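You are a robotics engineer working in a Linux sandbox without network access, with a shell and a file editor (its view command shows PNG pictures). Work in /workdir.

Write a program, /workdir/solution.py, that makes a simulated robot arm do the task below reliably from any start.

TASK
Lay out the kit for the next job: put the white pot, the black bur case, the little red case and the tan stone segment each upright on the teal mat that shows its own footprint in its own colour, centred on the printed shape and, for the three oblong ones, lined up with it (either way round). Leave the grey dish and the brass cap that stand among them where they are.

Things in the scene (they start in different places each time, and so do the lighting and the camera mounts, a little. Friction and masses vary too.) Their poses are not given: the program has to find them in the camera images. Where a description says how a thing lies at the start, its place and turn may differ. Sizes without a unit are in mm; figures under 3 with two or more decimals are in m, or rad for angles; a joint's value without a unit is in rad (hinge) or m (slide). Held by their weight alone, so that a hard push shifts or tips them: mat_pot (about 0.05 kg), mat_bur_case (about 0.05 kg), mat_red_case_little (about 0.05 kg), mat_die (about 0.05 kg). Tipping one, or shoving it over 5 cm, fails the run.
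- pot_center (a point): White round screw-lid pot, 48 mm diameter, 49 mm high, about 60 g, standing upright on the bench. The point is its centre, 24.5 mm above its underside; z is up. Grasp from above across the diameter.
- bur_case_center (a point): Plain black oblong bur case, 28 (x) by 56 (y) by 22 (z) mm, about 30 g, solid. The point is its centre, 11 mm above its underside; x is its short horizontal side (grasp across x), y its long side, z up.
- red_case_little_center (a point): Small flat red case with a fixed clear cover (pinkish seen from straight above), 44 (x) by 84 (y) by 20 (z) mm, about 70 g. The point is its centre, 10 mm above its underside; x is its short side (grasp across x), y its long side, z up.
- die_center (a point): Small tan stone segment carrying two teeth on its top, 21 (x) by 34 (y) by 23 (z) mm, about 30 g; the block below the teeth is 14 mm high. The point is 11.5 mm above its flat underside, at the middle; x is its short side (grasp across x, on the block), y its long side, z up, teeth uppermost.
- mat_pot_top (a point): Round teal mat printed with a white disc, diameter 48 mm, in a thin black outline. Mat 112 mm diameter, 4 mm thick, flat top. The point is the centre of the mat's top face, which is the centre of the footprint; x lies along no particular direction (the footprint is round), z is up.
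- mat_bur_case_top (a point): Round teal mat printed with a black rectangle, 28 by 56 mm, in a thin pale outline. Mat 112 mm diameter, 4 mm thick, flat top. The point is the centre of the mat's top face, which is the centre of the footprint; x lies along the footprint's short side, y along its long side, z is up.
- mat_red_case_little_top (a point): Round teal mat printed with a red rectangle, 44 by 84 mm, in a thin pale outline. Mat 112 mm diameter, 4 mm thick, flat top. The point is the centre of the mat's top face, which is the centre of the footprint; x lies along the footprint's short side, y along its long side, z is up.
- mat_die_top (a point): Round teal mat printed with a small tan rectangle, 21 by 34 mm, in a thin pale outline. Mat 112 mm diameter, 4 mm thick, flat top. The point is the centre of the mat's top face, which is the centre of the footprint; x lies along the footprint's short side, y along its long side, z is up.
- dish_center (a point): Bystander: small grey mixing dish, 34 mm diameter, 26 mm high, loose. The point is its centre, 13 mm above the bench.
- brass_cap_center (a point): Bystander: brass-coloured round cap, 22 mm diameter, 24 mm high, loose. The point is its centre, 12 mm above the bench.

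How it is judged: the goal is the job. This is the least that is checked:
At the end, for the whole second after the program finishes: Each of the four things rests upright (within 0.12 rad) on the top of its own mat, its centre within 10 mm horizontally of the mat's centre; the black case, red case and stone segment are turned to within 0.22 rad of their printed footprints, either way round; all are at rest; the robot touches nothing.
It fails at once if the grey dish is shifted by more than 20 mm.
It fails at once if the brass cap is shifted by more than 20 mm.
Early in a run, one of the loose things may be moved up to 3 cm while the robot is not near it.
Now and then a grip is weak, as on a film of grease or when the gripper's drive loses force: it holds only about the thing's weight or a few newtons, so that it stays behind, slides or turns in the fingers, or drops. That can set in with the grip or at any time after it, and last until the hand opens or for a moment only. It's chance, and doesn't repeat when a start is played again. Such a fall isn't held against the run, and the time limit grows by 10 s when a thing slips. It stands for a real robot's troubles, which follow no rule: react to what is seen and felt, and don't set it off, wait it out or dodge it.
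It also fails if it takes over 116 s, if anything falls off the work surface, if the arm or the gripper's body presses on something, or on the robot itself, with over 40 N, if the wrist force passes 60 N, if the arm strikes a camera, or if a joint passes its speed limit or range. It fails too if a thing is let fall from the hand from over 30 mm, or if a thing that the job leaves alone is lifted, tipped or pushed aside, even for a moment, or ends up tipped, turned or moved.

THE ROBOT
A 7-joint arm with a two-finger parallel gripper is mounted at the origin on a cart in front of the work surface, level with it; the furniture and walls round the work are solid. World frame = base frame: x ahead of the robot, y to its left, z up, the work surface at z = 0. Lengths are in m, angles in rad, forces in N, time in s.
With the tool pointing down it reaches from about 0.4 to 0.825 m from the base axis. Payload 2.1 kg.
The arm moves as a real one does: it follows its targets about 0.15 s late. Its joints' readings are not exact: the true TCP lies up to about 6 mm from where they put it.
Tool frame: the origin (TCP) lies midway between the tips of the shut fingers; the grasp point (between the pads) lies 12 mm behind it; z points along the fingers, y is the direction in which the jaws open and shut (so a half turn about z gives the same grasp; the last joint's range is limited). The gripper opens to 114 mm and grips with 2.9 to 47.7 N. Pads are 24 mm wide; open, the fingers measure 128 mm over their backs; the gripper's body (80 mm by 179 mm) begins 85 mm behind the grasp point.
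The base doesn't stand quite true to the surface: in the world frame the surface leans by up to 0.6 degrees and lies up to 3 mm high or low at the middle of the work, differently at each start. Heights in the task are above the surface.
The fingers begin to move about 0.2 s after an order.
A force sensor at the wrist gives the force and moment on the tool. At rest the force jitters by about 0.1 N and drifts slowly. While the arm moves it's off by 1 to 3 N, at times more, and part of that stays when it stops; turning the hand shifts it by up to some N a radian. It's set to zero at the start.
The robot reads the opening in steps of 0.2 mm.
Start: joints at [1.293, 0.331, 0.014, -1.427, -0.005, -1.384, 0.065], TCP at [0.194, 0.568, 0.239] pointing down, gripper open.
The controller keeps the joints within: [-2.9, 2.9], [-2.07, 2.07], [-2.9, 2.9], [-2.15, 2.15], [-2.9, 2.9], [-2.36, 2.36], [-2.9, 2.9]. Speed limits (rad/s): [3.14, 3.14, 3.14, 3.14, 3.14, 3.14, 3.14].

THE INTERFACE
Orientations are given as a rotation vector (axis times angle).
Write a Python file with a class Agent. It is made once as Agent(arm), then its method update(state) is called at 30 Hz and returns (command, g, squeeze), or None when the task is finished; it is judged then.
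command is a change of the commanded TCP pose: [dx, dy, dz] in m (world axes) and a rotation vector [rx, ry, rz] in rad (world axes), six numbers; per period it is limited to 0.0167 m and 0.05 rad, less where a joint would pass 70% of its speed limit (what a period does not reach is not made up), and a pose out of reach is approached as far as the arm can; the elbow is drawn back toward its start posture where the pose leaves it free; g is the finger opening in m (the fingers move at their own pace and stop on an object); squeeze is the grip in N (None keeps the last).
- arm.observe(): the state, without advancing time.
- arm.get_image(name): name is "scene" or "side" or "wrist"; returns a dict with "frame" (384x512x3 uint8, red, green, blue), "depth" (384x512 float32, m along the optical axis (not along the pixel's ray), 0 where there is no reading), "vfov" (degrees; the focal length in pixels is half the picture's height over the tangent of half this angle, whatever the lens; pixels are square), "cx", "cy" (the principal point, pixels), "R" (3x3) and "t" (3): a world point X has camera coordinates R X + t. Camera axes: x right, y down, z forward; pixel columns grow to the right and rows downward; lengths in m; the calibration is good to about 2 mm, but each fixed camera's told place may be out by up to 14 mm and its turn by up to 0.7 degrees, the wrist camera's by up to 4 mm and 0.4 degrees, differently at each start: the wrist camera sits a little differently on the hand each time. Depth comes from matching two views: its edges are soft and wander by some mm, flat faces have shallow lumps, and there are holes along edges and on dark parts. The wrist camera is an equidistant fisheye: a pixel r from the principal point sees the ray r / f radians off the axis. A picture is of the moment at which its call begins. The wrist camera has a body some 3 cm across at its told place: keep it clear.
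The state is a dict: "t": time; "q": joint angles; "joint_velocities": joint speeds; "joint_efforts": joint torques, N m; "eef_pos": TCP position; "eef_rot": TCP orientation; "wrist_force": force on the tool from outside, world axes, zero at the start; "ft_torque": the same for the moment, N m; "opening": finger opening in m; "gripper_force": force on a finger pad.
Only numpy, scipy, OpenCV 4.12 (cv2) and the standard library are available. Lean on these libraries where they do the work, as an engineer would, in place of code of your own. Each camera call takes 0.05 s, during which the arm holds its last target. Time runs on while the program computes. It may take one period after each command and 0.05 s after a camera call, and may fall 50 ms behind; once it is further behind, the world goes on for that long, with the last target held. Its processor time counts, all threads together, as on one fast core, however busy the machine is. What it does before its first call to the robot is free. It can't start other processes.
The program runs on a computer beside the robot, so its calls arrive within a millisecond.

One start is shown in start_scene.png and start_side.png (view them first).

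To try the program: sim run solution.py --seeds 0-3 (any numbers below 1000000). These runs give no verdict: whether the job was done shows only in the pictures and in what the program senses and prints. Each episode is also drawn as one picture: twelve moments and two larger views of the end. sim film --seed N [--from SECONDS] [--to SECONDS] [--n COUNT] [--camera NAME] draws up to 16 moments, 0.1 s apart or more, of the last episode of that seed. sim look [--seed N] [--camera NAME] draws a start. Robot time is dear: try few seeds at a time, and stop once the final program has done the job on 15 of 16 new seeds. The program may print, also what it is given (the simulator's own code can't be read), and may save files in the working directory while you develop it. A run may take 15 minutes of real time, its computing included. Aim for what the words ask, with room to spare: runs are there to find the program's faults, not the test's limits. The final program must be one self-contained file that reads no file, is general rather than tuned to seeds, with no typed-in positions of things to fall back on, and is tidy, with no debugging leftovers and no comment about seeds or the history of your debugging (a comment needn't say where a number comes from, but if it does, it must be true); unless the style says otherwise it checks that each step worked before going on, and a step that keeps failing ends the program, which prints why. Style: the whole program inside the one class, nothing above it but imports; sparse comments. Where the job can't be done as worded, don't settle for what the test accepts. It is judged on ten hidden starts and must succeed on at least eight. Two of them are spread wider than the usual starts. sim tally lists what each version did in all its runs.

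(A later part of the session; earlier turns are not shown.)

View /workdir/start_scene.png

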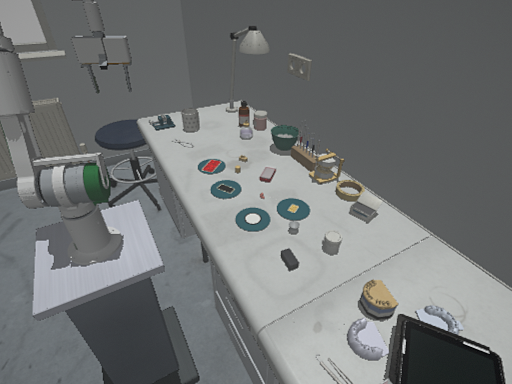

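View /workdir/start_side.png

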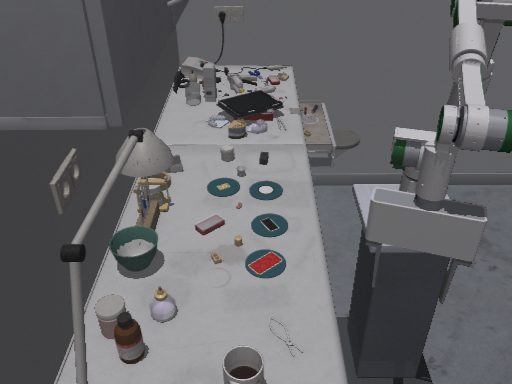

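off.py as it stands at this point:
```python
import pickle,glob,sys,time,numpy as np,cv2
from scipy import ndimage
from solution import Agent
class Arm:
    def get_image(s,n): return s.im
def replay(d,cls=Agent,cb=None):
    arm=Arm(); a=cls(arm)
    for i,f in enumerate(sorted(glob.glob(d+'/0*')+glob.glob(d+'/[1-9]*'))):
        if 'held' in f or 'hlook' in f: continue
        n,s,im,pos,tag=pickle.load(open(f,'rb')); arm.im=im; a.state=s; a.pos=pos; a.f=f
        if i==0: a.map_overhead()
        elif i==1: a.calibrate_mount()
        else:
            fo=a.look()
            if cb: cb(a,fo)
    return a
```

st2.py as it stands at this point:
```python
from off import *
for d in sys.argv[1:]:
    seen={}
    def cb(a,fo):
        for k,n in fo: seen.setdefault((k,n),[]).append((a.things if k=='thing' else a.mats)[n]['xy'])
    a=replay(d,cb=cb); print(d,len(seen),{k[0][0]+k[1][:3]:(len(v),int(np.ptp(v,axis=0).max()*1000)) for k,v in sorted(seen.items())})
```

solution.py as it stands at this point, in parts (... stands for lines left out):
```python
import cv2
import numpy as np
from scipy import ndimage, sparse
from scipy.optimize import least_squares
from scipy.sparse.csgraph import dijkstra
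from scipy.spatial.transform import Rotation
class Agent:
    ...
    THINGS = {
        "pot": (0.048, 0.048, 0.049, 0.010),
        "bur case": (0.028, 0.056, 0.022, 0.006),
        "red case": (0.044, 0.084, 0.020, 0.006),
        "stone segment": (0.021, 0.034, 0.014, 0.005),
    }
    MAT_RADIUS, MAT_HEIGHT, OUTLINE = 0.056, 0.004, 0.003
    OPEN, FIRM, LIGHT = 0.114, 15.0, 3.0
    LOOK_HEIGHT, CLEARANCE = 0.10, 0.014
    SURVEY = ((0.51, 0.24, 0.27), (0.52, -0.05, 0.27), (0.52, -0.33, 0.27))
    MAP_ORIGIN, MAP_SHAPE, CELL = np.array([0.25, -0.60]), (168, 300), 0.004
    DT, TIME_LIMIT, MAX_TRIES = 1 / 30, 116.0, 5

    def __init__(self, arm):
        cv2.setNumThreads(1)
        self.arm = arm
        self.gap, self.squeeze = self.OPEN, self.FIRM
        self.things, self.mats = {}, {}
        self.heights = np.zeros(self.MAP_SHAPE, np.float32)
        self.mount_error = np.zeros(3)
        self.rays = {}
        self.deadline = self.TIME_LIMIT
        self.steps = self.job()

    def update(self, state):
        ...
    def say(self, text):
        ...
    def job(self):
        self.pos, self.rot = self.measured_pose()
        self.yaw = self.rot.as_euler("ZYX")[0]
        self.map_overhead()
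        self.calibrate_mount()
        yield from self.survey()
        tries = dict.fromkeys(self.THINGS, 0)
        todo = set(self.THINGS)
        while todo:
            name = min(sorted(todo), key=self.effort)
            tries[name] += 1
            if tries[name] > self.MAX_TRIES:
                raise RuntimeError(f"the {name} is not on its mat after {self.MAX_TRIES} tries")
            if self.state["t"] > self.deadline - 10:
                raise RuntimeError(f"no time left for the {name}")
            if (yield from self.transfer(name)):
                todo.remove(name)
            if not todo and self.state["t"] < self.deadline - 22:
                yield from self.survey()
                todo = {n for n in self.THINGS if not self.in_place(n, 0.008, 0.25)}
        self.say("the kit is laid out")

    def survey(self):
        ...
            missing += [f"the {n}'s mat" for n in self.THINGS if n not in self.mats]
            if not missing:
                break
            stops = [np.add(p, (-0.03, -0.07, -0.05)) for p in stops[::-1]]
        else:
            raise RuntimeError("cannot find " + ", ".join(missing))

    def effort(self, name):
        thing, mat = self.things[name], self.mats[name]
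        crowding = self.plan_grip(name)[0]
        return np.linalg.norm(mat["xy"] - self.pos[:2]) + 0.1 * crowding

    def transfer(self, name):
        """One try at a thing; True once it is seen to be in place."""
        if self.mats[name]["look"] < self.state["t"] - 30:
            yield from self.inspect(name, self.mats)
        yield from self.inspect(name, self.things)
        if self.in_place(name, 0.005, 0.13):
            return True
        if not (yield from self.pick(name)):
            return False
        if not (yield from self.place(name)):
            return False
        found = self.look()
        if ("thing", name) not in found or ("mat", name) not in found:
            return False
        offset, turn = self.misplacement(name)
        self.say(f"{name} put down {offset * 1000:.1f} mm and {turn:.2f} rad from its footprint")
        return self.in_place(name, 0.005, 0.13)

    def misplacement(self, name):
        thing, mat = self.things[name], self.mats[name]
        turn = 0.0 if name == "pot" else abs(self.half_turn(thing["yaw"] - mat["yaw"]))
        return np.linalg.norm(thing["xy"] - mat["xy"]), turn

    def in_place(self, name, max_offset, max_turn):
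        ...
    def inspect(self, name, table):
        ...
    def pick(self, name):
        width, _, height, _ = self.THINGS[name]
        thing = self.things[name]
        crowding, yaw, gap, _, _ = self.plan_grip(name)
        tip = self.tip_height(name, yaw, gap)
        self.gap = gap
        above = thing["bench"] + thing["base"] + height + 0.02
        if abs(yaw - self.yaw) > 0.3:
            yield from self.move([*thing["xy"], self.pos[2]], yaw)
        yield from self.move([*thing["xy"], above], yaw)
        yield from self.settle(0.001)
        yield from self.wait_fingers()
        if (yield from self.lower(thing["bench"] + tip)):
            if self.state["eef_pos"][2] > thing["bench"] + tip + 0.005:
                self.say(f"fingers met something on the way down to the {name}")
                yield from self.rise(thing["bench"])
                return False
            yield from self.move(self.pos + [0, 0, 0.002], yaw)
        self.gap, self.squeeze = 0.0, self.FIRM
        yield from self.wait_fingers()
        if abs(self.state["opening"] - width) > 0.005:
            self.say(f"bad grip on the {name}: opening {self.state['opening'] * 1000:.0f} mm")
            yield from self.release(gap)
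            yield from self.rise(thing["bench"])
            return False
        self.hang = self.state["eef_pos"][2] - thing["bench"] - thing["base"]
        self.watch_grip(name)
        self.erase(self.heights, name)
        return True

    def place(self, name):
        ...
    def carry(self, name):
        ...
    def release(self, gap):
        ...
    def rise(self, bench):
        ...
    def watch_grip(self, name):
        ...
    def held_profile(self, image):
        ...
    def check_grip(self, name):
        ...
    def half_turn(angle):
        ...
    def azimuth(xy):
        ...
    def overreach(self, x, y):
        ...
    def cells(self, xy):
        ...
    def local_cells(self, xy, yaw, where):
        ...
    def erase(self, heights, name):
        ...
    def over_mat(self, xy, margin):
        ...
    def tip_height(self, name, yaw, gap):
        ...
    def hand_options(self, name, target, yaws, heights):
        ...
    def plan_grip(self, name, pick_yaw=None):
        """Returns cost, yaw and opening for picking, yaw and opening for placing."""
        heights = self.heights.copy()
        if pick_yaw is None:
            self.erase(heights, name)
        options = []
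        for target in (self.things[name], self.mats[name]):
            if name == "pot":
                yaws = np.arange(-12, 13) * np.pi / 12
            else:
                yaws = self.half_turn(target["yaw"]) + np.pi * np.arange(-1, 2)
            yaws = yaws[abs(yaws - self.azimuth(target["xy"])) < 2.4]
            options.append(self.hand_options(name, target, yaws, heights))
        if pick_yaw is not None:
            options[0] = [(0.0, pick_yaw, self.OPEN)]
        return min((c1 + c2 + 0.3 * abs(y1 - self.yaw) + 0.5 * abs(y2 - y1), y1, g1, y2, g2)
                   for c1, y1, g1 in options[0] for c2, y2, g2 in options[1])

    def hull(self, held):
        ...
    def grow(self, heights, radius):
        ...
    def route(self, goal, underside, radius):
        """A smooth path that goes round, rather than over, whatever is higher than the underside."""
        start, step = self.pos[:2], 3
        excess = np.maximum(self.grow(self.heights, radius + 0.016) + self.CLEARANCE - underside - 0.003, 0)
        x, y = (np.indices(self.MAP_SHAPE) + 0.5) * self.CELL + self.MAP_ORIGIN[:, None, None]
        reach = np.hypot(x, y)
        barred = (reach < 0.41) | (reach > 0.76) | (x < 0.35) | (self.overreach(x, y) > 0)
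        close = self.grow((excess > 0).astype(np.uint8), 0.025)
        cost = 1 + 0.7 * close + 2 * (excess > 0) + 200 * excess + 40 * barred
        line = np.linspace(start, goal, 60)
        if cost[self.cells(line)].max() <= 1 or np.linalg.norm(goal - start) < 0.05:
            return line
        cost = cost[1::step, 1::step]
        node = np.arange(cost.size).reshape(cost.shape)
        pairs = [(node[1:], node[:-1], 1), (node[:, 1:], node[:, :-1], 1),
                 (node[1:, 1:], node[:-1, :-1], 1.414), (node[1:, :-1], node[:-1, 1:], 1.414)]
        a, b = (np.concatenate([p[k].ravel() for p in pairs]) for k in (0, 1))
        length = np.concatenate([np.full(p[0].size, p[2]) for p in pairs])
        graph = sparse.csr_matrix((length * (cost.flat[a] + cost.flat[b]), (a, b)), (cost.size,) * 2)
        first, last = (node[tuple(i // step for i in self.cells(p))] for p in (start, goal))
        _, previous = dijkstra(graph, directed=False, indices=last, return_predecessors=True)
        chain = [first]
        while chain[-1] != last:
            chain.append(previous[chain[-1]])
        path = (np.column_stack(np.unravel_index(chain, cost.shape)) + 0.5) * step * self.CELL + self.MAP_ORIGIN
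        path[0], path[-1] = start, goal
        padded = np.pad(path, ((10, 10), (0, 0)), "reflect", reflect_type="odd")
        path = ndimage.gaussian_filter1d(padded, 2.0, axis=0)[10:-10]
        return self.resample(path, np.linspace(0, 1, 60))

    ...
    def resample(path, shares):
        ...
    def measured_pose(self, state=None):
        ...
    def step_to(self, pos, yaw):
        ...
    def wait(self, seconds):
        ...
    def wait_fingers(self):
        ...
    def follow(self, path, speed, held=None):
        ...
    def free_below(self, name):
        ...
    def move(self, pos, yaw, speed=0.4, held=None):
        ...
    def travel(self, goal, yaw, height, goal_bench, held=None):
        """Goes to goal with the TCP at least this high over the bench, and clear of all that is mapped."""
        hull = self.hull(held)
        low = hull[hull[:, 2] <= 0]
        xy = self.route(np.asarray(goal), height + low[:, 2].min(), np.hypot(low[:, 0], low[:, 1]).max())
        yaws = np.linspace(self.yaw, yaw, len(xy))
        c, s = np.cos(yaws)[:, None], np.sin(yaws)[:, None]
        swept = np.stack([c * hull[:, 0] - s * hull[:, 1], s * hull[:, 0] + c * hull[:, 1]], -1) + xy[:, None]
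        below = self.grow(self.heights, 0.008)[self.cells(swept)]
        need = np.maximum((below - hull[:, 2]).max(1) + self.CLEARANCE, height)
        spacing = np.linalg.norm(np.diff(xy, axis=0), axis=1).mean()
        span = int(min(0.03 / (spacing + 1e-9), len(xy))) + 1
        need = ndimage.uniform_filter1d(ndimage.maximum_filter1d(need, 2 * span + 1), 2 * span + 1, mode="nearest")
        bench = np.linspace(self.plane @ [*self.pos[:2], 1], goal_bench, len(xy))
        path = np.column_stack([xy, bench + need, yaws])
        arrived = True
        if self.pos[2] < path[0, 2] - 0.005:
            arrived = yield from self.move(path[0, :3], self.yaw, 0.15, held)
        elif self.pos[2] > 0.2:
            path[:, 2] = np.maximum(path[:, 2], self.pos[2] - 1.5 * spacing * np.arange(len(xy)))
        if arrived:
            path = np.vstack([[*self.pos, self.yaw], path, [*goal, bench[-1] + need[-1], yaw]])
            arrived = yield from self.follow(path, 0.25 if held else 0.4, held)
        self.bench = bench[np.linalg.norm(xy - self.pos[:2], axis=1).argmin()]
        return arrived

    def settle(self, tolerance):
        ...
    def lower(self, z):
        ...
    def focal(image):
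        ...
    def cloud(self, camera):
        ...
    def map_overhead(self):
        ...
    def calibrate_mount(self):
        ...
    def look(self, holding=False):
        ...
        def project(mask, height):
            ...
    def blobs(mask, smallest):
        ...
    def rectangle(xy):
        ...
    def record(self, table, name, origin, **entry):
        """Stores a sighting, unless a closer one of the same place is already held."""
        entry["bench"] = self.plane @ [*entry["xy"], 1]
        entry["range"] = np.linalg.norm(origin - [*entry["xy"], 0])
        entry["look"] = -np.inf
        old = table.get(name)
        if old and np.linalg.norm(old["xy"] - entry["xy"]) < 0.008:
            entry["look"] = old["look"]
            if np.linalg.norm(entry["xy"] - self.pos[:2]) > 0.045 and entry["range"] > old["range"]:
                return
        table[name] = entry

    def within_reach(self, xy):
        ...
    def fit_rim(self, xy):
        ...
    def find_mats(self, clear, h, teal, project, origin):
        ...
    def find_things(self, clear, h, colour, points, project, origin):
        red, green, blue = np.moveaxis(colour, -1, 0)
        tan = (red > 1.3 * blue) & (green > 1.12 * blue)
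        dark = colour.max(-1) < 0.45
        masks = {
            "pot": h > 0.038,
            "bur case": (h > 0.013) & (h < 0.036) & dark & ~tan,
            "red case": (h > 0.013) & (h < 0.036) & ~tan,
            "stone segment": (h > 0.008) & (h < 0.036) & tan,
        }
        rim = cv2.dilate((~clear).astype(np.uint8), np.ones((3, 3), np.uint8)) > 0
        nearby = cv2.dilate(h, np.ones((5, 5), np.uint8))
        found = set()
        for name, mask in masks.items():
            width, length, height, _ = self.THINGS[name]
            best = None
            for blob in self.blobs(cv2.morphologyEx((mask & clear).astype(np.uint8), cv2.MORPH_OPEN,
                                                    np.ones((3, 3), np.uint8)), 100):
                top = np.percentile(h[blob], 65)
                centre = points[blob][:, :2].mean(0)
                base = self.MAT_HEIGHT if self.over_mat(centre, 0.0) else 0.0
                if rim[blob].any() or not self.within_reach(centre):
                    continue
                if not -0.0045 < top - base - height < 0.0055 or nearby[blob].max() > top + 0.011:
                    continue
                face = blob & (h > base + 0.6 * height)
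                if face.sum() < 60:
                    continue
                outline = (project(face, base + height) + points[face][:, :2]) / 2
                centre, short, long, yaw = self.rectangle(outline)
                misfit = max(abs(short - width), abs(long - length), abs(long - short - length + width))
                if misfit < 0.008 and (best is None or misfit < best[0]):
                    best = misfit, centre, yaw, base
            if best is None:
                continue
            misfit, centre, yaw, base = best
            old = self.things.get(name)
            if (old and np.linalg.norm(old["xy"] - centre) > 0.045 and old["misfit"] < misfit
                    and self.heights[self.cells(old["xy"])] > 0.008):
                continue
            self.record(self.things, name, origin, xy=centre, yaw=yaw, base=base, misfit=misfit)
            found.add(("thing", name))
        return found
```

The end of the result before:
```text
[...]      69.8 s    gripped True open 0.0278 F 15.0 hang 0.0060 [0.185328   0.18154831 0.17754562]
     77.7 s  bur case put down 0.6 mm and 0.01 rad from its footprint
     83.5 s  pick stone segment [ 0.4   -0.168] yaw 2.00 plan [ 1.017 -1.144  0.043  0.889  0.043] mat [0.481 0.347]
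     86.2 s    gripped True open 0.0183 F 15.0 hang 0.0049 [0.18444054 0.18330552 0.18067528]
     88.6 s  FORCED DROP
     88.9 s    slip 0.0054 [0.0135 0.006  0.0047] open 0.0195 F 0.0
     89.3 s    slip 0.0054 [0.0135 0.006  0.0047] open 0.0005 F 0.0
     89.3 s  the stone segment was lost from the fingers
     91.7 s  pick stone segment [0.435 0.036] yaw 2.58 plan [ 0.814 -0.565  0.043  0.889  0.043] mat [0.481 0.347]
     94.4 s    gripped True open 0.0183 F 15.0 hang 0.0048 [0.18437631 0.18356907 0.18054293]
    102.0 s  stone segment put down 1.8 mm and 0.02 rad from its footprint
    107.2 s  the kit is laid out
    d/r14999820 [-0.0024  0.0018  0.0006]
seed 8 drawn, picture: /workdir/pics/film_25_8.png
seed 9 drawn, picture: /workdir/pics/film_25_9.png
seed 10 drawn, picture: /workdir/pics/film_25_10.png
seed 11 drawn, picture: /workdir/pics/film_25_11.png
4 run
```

```bash
cd /workdir; cat > v12.py <<'E'
from off import *
T=[]
class D(Agent):
    def find_things(s,work,h,colour,points,project,origin):
        r=super().find_things(work,h,colour,points,project,origin); s.h=h; s.p=points; s.c=colour; return r
for d in sys.argv[1:]:
    def cb(a,fo):
        t=a.things.get('stone segment')
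        if ('thing','stone segment') in fo and np.linalg.norm(t['xy']-a.pos[:2])<.05 and a.pos[2]<.15:
            dd=np.linalg.norm(a.p[...,:2]-t['xy'],axis=-1); m=(dd<.024)&(a.h>.008)&(a.h<.04)
            print(d,round(a.state['t'],1),t['base'],((np.percentile(a.h[m],[25,50,65,90,99])-t['base'])*1000).round(1),round(t['misfit']*1000,1))
            v,u=np.argwhere(m).mean(0).astype(int); sl=np.s_[v-35:v+35,u-35:u+35]
            T.append(cv2.resize(np.vstack([a.arm.im['frame'][sl][...,::-1],cv2.applyColorMap(np.clip((a.h[sl]-t['base'])/.026*255,0,255).astype('u1'),cv2.COLORMAP_TURBO)]),None,fx=4,fy=4))
    a=replay(d,D,cb)
cv2.imwrite('d/a.png',np.vstack([np.hstack(T[:6]),np.hstack(T[6:12])]))
E
python3 v12.py d/r14999487 d/r15000033 d/r14999822 d/r14999820 d/r146* d/r147*
```

View /workdir/d/a.png

```text
d/r14999487 69.0 0.0 [13.3 14.2 14.7 19.4 20.3] 2.9
d/r14999487 77.9 0.0 [13.2 17.2 17.6 18.5 19. ] 1.1
d/r14999487 89.3 0.004 [12.  17.1 17.6 18.7 19.2] 1.0
d/r15000033 31.0 0.0 [13.2 14.1 15.1 19.6 20. ] 4.2
d/r15000033 38.0 0.0 [13.2 14.  15.1 19.6 20.4] 3.3
d/r15000033 46.2 0.004 [11.8 13.9 14.5 19.3 20.2] 3.2
d/r14999822 21.4 0.0 [13.1 14.1 15.2 19.5 20.4] 3.6
d/r14999822 62.9 0.0 [13.1 14.  15.  19.3 20.1] 4.0
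d/r14999822 72.1 0.004 [12.  14.  14.8 19.4 20.4] 3.2
d/r14999820 83.5 0.0 [13.2 14.2 15.  19.5 20.3] 4.0
d/r14999820 91.7 0.0 [13.2 14.2 15.3 19.8 20.6] 2.7
d/r14613498 24.8 0.0 [13.1 14.1 14.9 19.3 20.1] 3.4
d/r14613498 35.1 0.004 [11.7 13.9 14.6 19.  20. ] 3.4
d/r14613851 40.4 0.0 [13.2 14.2 15.4 19.8 20.2] 3.0
d/r14613851 50.2 0.004 [11.4 13.9 14.7 19.4 20.1] 3.2
d/r14613888 8.4 0.0 [13.  14.1 14.9 19.5 20.3] 3.2
d/r14613888 19.5 0.004 [11.1 14.  14.8 19.6 20.2] 2.5
d/r14613946 28.4 0.0 [13.4 14.  15.2 19.5 20.3] 3.2
d/r14613946 38.4 0.004 [12.4 14.  14.5 19.2 20.4] 2.6
d/r14741075 40.4 0.0 [13.2 14.1 15.2 19.4 20.2] 3.8
d/r14741075 50.2 0.004 [11.7 13.8 14.4 19.2 20.4] 3.1
d/r14744781 49.2 0.0 [13.2 14.2 14.8 19.4 20.2] 2.9
```

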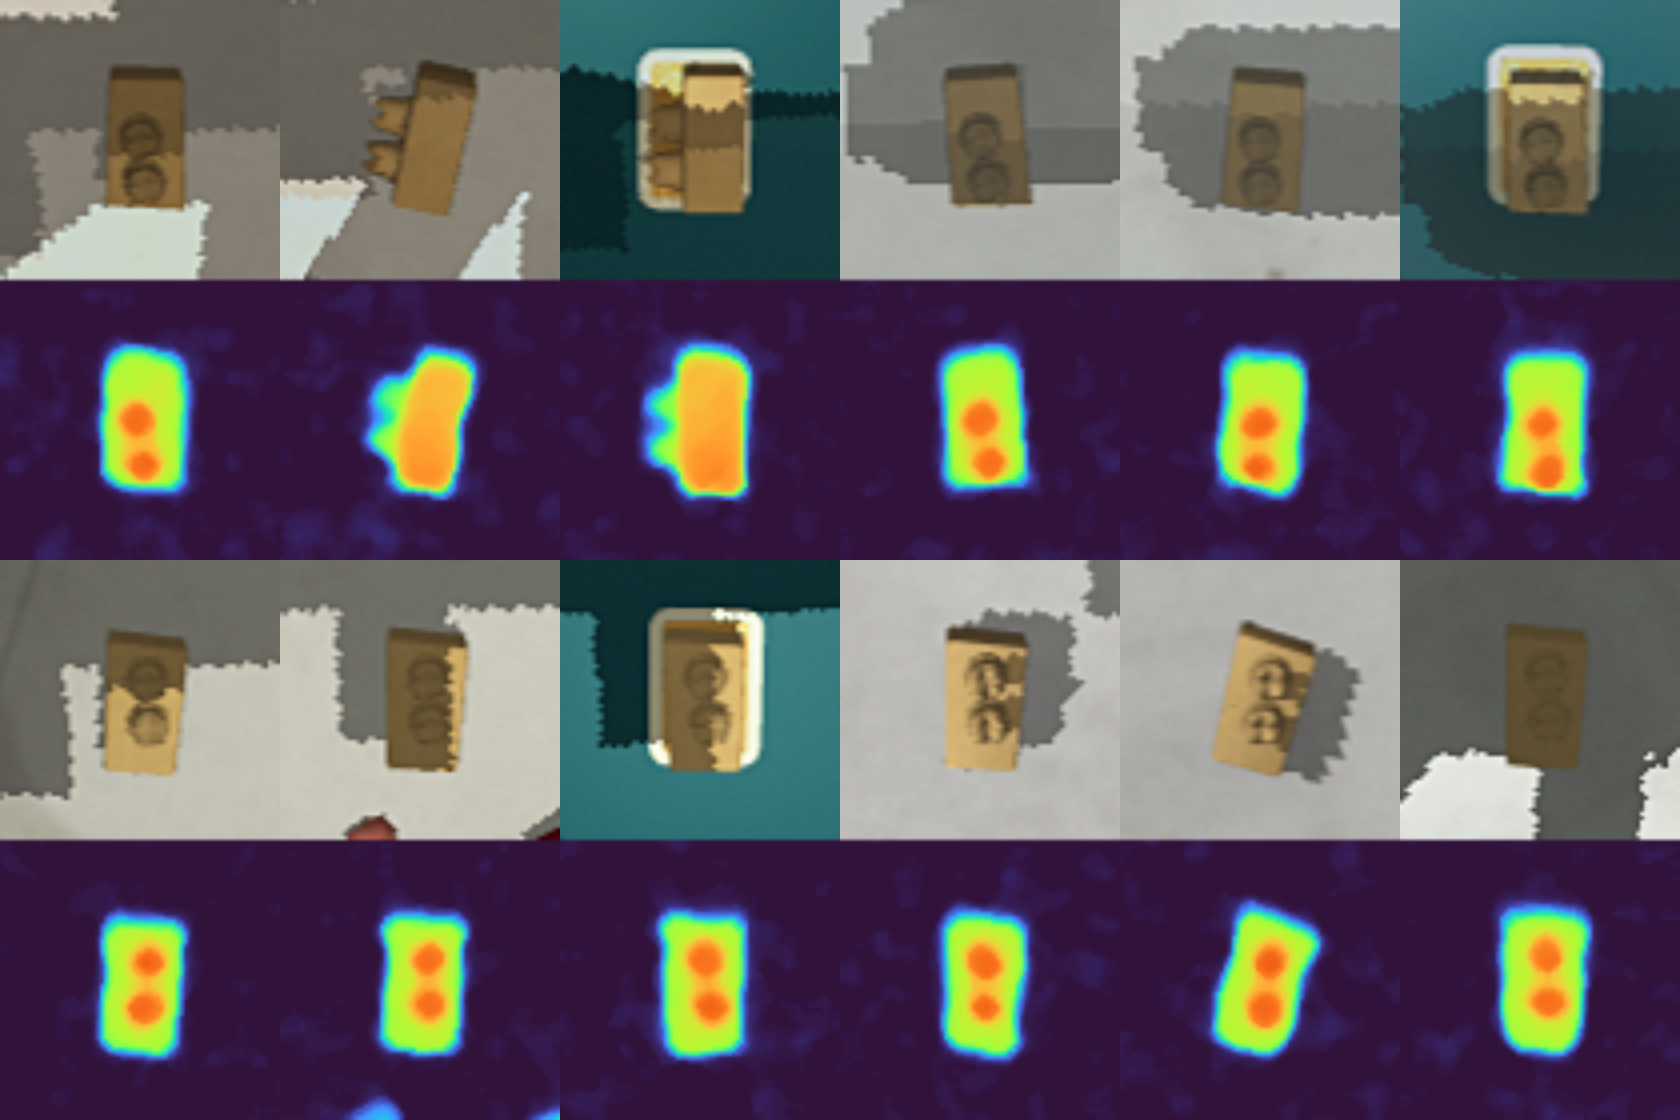

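```bash
cd /workdir; python3 - <<'E'
s=open('solution.py').read()
def rep(a,b):
    global s
    assert s.count(a)==1,(s.count(a),a); s=s.replace(a,b)
def block(a,b,new):
    global s
    i=s.index(a); j=s.index(b); s=s[:i]+new+s[j:]
rep("= 0.10, 0.014","= 0.10, 0.012")
block("        tries = dict.fromkeys","    def effort(",'''        yield from self.lay_out(set(self.THINGS))
        if self.state["t"] < self.deadline - 25:
            seen = yield from self.survey()
            yield from self.lay_out({n for n in self.THINGS
                                     if ("thing", n) not in seen or not self.in_place(n, self.FAIR)})
        self.say("the kit is laid out")

    def lay_out(self, todo):
        tries = dict.fromkeys(todo, 0)
        while todo:
            name = min(sorted(todo), key=self.effort)
            tries[name] += 1
            spare_time = self.deadline - self.state["t"] - 16 * len(todo)
            if tries[name] > self.MAX_TRIES:
                raise RuntimeError(f"the {name} is not on its mat after {self.MAX_TRIES} tries")
            if self.state["t"] > self.deadline - 4:
                raise RuntimeError(f"no time left for the {name}")
            if (yield from self.transfer(name, self.GOOD if tries[name] < 3 and spare_time > 10 else self.FAIR)):
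                todo.remove(name)

    def survey(self):
        """Looks over the whole work area from high up and returns what it saw."""
        stops = sorted(self.SURVEY, key=lambda p: p[1], reverse=bool(self.pos[1] > 0))
        if self.pos[2] < 0.2:
            yield from self.travel(stops[0][:2], np.pi / 2, self.LOOK_HEIGHT, self.plane @ [*stops[0][:2], 1])
        seen = set()
        for _ in range(2):
            for stop in stops:
                yield from self.move(stop, np.pi / 2)
                yield from self.wait(0.25)
                seen |= self.look()
            missing = [f"the {n}" for n in self.THINGS if n not in self.things]
            missing += [f"the {n}'s mat" for n in self.THINGS if n not in self.mats]
            if not missing:
                return seen
            stops = [np.add(p, (-0.03, -0.07, -0.05)) for p in stops[::-1]]
        raise RuntimeError("cannot find " + ", ".join(missing))

''')
block("    def transfer(","    def pick(",'''    def transfer(self, name, tolerance):
        """One try at a thing; True once it is seen to be in place."""
        if name not in self.prints_read:
            yield from self.inspect("mat", name)
            self.prints_read.add(name)
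        yield from self.inspect("thing", name)
        if self.in_place(name, tolerance):
            return True
        if not (yield from self.pick(name)) or not (yield from self.place(name)):
            return False
        if not {("thing", name), ("mat", name)} <= self.look():
            return False
        offset, turn = self.misplacement(name)
        self.say(f"{name} put down {offset * 1000:.1f} mm and {turn:.2f} rad from its footprint")
        return self.in_place(name, tolerance)

    def misplacement(self, name):
        thing, mat = self.things[name], self.mats[name]
        turn = 0.0 if name == "pot" else abs(self.half_turn(thing["yaw"] - mat["yaw"]))
        return np.linalg.norm(thing["xy"] - mat["xy"]), turn

    def in_place(self, name, tolerance):
        return np.less(self.misplacement(name), tolerance).all()

    def inspect(self, kind, name):
        """Hovers over a thing or a mat until it has been measured from close by."""
        table = self.mats if kind == "mat" else self.things
        label = f"the {name}'s mat" if kind == "mat" else f"the {name} standing upright"
        for attempt in range(4):
            target = table[name]
            azimuth = self.azimuth(target["xy"])
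            yaw = np.clip(self.plan_grip(name)[1], azimuth - 2.4, azimuth + 2.4)
            yield from self.travel(target["xy"], yaw, self.LOOK_HEIGHT, target["bench"])
            yield from self.settle(0.004)
            if (kind, name) in self.look():
                if np.linalg.norm(table[name]["xy"] - target["xy"]) < 0.04:
                    return
            elif attempt % 2 == 0:
                self.say(f"searching for {label}")
                yield from self.survey()
        raise RuntimeError(f"cannot see {label}")

''')
rep("    DT, TIME_LIMIT","    GOOD, FAIR = (0.005, 0.12), (0.0075, 0.17)  # offset and turn from the footprint\n    DT, TIME_LIMIT")
rep("        self.things, self.mats = {}, {}\n","        self.things, self.mats, self.prints_read = {}, {}, set()\n")
rep('''        entry["look"] = -np.inf
        old = table.get(name)
        if old and np.linalg.norm(old["xy"] - entry["xy"]) < 0.008:
            entry["look"] = old["look"]
            if np.linalg.norm(entry["xy"] - self.pos[:2]) > 0.045 and entry["range"] > old["range"]:
                return
        table[name] = entry
''','''        old = table.get(name)
        unmoved = old and np.linalg.norm(old["xy"] - entry["xy"]) < 0.006
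        under_hand = np.linalg.norm(entry["xy"] - self.pos[:2]) < 0.045 and self.pos[2] < 0.2
        if under_hand or not unmoved or entry["range"] < old["range"]:
            table[name] = entry
''')
rep("""        thing, mat = self.things[name], self.mats[name]
        crowding = self.plan_grip(name)[0]
        return np.linalg.norm(mat["xy"] - self.pos[:2]) + 0.1 * crowding
""","""        first_stop = self.things[name] if name in self.prints_read else self.mats[name]
        return np.linalg.norm(first_stop["xy"] - self.pos[:2]) + 0.1 * self.plan_grip(name)[0]
""")
rep("crowding, yaw, gap, _, _ = self.plan_grip(name)","_, yaw, gap, _ = self.plan_grip(name)")
rep("Returns cost, yaw and opening for picking, yaw and opening for placing.","Returns the cost, the yaw and opening for picking, and the yaw for placing.")
rep("y1, g1, y2, g2)\n","y1, gap, y2)\n"); rep("for c1, y1, g1 in options[0] for c2, y2, g2 in","for c1, y1, gap in options[0] for c2, y2, _ in")
rep("""        if self.pos[2] < path[0, 2] - 0.005:
            arrived = yield from self.move(path[0, :3], self.yaw, 0.15, held)
        elif self.pos[2] > 0.2:
            path[:, 2] = np.maximum(path[:, 2], self.pos[2] - 1.5 * spacing * np.arange(len(xy)))
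        if arrived:
            path = np.vstack([[*self.pos, self.yaw], path, [*goal, bench[-1] + need[-1], yaw]])
            arrived = yield from self.follow(path, 0.25 if held else 0.4, held)
""","""        if abs(self.pos[2] - path[0, 2]) > 0.005:
            arrived = yield from self.move(path[0, :3], self.yaw, 0.15 if held else 0.4, held)
        if arrived:
            path = np.vstack([[*self.pos, self.yaw], path])
            arrived = yield from self.follow(path, 0.25 if held else 0.4, held)
""")
rep("self.CLEARANCE - underside - 0.003, 0)","self.CLEARANCE - underside - 0.002, 0)")
rep("""                misfit = max(abs(short - width)""","""                if name == "pot" and cv2.contourArea(cv2.convexHull(outline)) > 0.89 * short * long:
                    continue
                # From close by, an upright stone segment shows its teeth standing above the block.
                if name == "stone segment" and np.linalg.norm(origin - [*centre, 0]) < 0.33:
                    if np.ptp(np.percentile(h[blob], [50, 90])) < 0.003:
                        continue
                misfit = max(abs(short - width)""")
open('solution.py','w').write(s)
E
python3 v12.py d/r14999487 d/r15000033 d/r14999822 d/r14999820 d/r146* d/r147* 2>&1 | cut -c1-20 | tr '\n' ' '; echo; python3 st2.py d/r140* d/r146*
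cat > v13.py <<'E'
from off import *
a=replay('d/r14289147')
for x in (.66,.68,.70,.72):
    row=[]
    for y in np.arange(-.3,.31,.05):
        m=0
        for yaw in np.arange(0,3.14,.2):
            w=a.heights>.06; u,v=a.local_cells(np.array([x,y]),yaw,w); k=(abs(u)<.04)&(abs(v)<.09); m=max(m,a.heights[w][k].max(initial=0))
        row.append(int(m*1000))
    print(x,row)
H=cv2.resize(cv2.applyColorMap(np.clip(a.heights/.012*255,0,255).astype('u1'),cv2.COLORMAP_TURBO),None,fx=4,fy=4,interpolation=0)
H2=cv2.resize(cv2.applyColorMap(np.clip(pickle.load(open('d/r14999487/log.pkl','rb'))[2]/.012*255,0,255).astype('u1'),cv2.COLORMAP_TURBO),None,fx=4,fy=4,interpolation=0)
for s,p,y,g in pickle.load(open('d/r14999487/log.pkl','rb'))[0]:
    if p[2]<.06: cv2.circle(H2,(int((p[1]+.6)*1000),int((p[0]-.25)*1000)),2,(255,255,255) if p[2]<.03 else (255,0,255),-1)
cv2.imwrite('d/a.png',np.vstack([H,H2]))
E
python3 v13.py
```

View /workdir/d/a.png

```text
d/r14999487 69.0 0.0 d/r15000033 31.0 0.0 d/r15000033 38.0 0.0 d/r15000033 46.2 0.0 d/r14999822 21.4 0.0 d/r14999822 62.9 0.0 d/r14999822 72.1 0.0 d/r14999820 83.5 0.0 d/r14999820 91.7 0.0 d/r14613498 24.8 0.0 d/r14613498 35.1 0.0 d/r14613851 40.4 0.0 d/r14613851 50.2 0.0 d/r14613888 8.4 0.0  d/r14613888 19.5 0.0 d/r14613946 28.4 0.0 d/r14613946 38.4 0.0 d/r14741075 40.4 0.0 d/r14741075 50.2 0.0 d/r14744781 49.2 0.0 
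d/r140017 8 {'mbur': (1, 0), 'mpot': (1, 0), 'mred': (1, 0), 'msto': (2, 1), 'tbur': (1, 0), 'tpot': (1, 0), 'tred': (2, 0), 'tsto': (2, 1)}
d/r140018 8 {'mbur': (1, 0), 'mpot': (1, 0), 'mred': (2, 0), 'msto': (2, 1), 'tbur': (2, 0), 'tpot': (1, 0), 'tred': (1, 0), 'tsto': (2, 0)}
d/r140019 8 {'mbur': (1, 0), 'mpot': (2, 2), 'mred': (1, 0), 'msto': (1, 0), 'tbur': (1, 0), 'tpot': (1, 0), 'tred': (1, 0), 'tsto': (2, 1)}
d/r140026 8 {'mbur': (1, 0), 'mpot': (2, 1), 'mred': (2, 0), 'msto': (1, 0), 'tbur': (1, 0), 'tpot': (2, 0), 'tred': (2, 0), 'tsto': (1, 0)}
d/r140081 8 {'mbur': (2, 0), 'mpot': (2, 19), 'mred': (2, 1), 'msto': (2, 2), 'tbur': (1, 0), 'tpot': (1, 0), 'tred': (1, 0), 'tsto': (2, 1)}
d/r140102 8 {'mbur': (2, 2), 'mpot': (2, 2), 'mred': (2, 2), 'msto': (1, 0), 'tbur': (2, 1), 'tpot': (1, 0), 'tred': (2, 1), 'tsto': (2, 1)}
d/r140109 8 {'mbur': (2, 1), 'mpot': (1, 0), 'mred': (2, 0), 'msto': (1, 0), 'tbur': (1, 0), 'tpot': (1, 0), 'tred': (1, 0), 'tsto': (1, 0)}
d/r14613498 8 {'mbur': (10, 2), 'mpot': (11, 3), 'mred': (10, 1), 'msto': (11, 1), 'tbur': (6, 365), 'tpot': (4, 3), 'tred': (6, 480), 'tsto': (9, 279)}
d/r14613851 8 {'mbur': (10, 1), 'mpot': (12, 2), 'mred': (6, 2), 'msto': (9, 1), 'tbur': (7, 182), 'tpot': (8, 98), 'tred': (6, 344), 'tsto': (9, 99)}
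d/r14613888 8 {'mbur': (9, 0), 'mpot': (12, 1), 'mred': (11, 3), 'msto': (10, 6), 'tbur': (5, 128), 'tpot': (7, 410), 'tred': (10, 206), 'tsto': (5, 114)}
d/r14613946 8 {'mbur': (10, 1), 'mpot': (10, 19), 'mred': (9, 1), 'msto': (10, 2), 'tbur': (5, 1), 'tpot': (6, 179), 'tred': (3, 569), 'tsto': (6, 182)}
0.66 [0, 0, 0, 0, 0, 107, 107, 0, 0, 0, 71, 72, 72]
0.68 [0, 0, 0, 0, 0, 107, 107, 0, 0, 74, 75, 72, 72]
0.7 [0, 0, 0, 0, 107, 107, 129, 107, 84, 90, 76, 74, 72]
0.72 [0, 0, 0, 0, 107, 129, 145, 145, 144, 144, 76, 76, 75]
```

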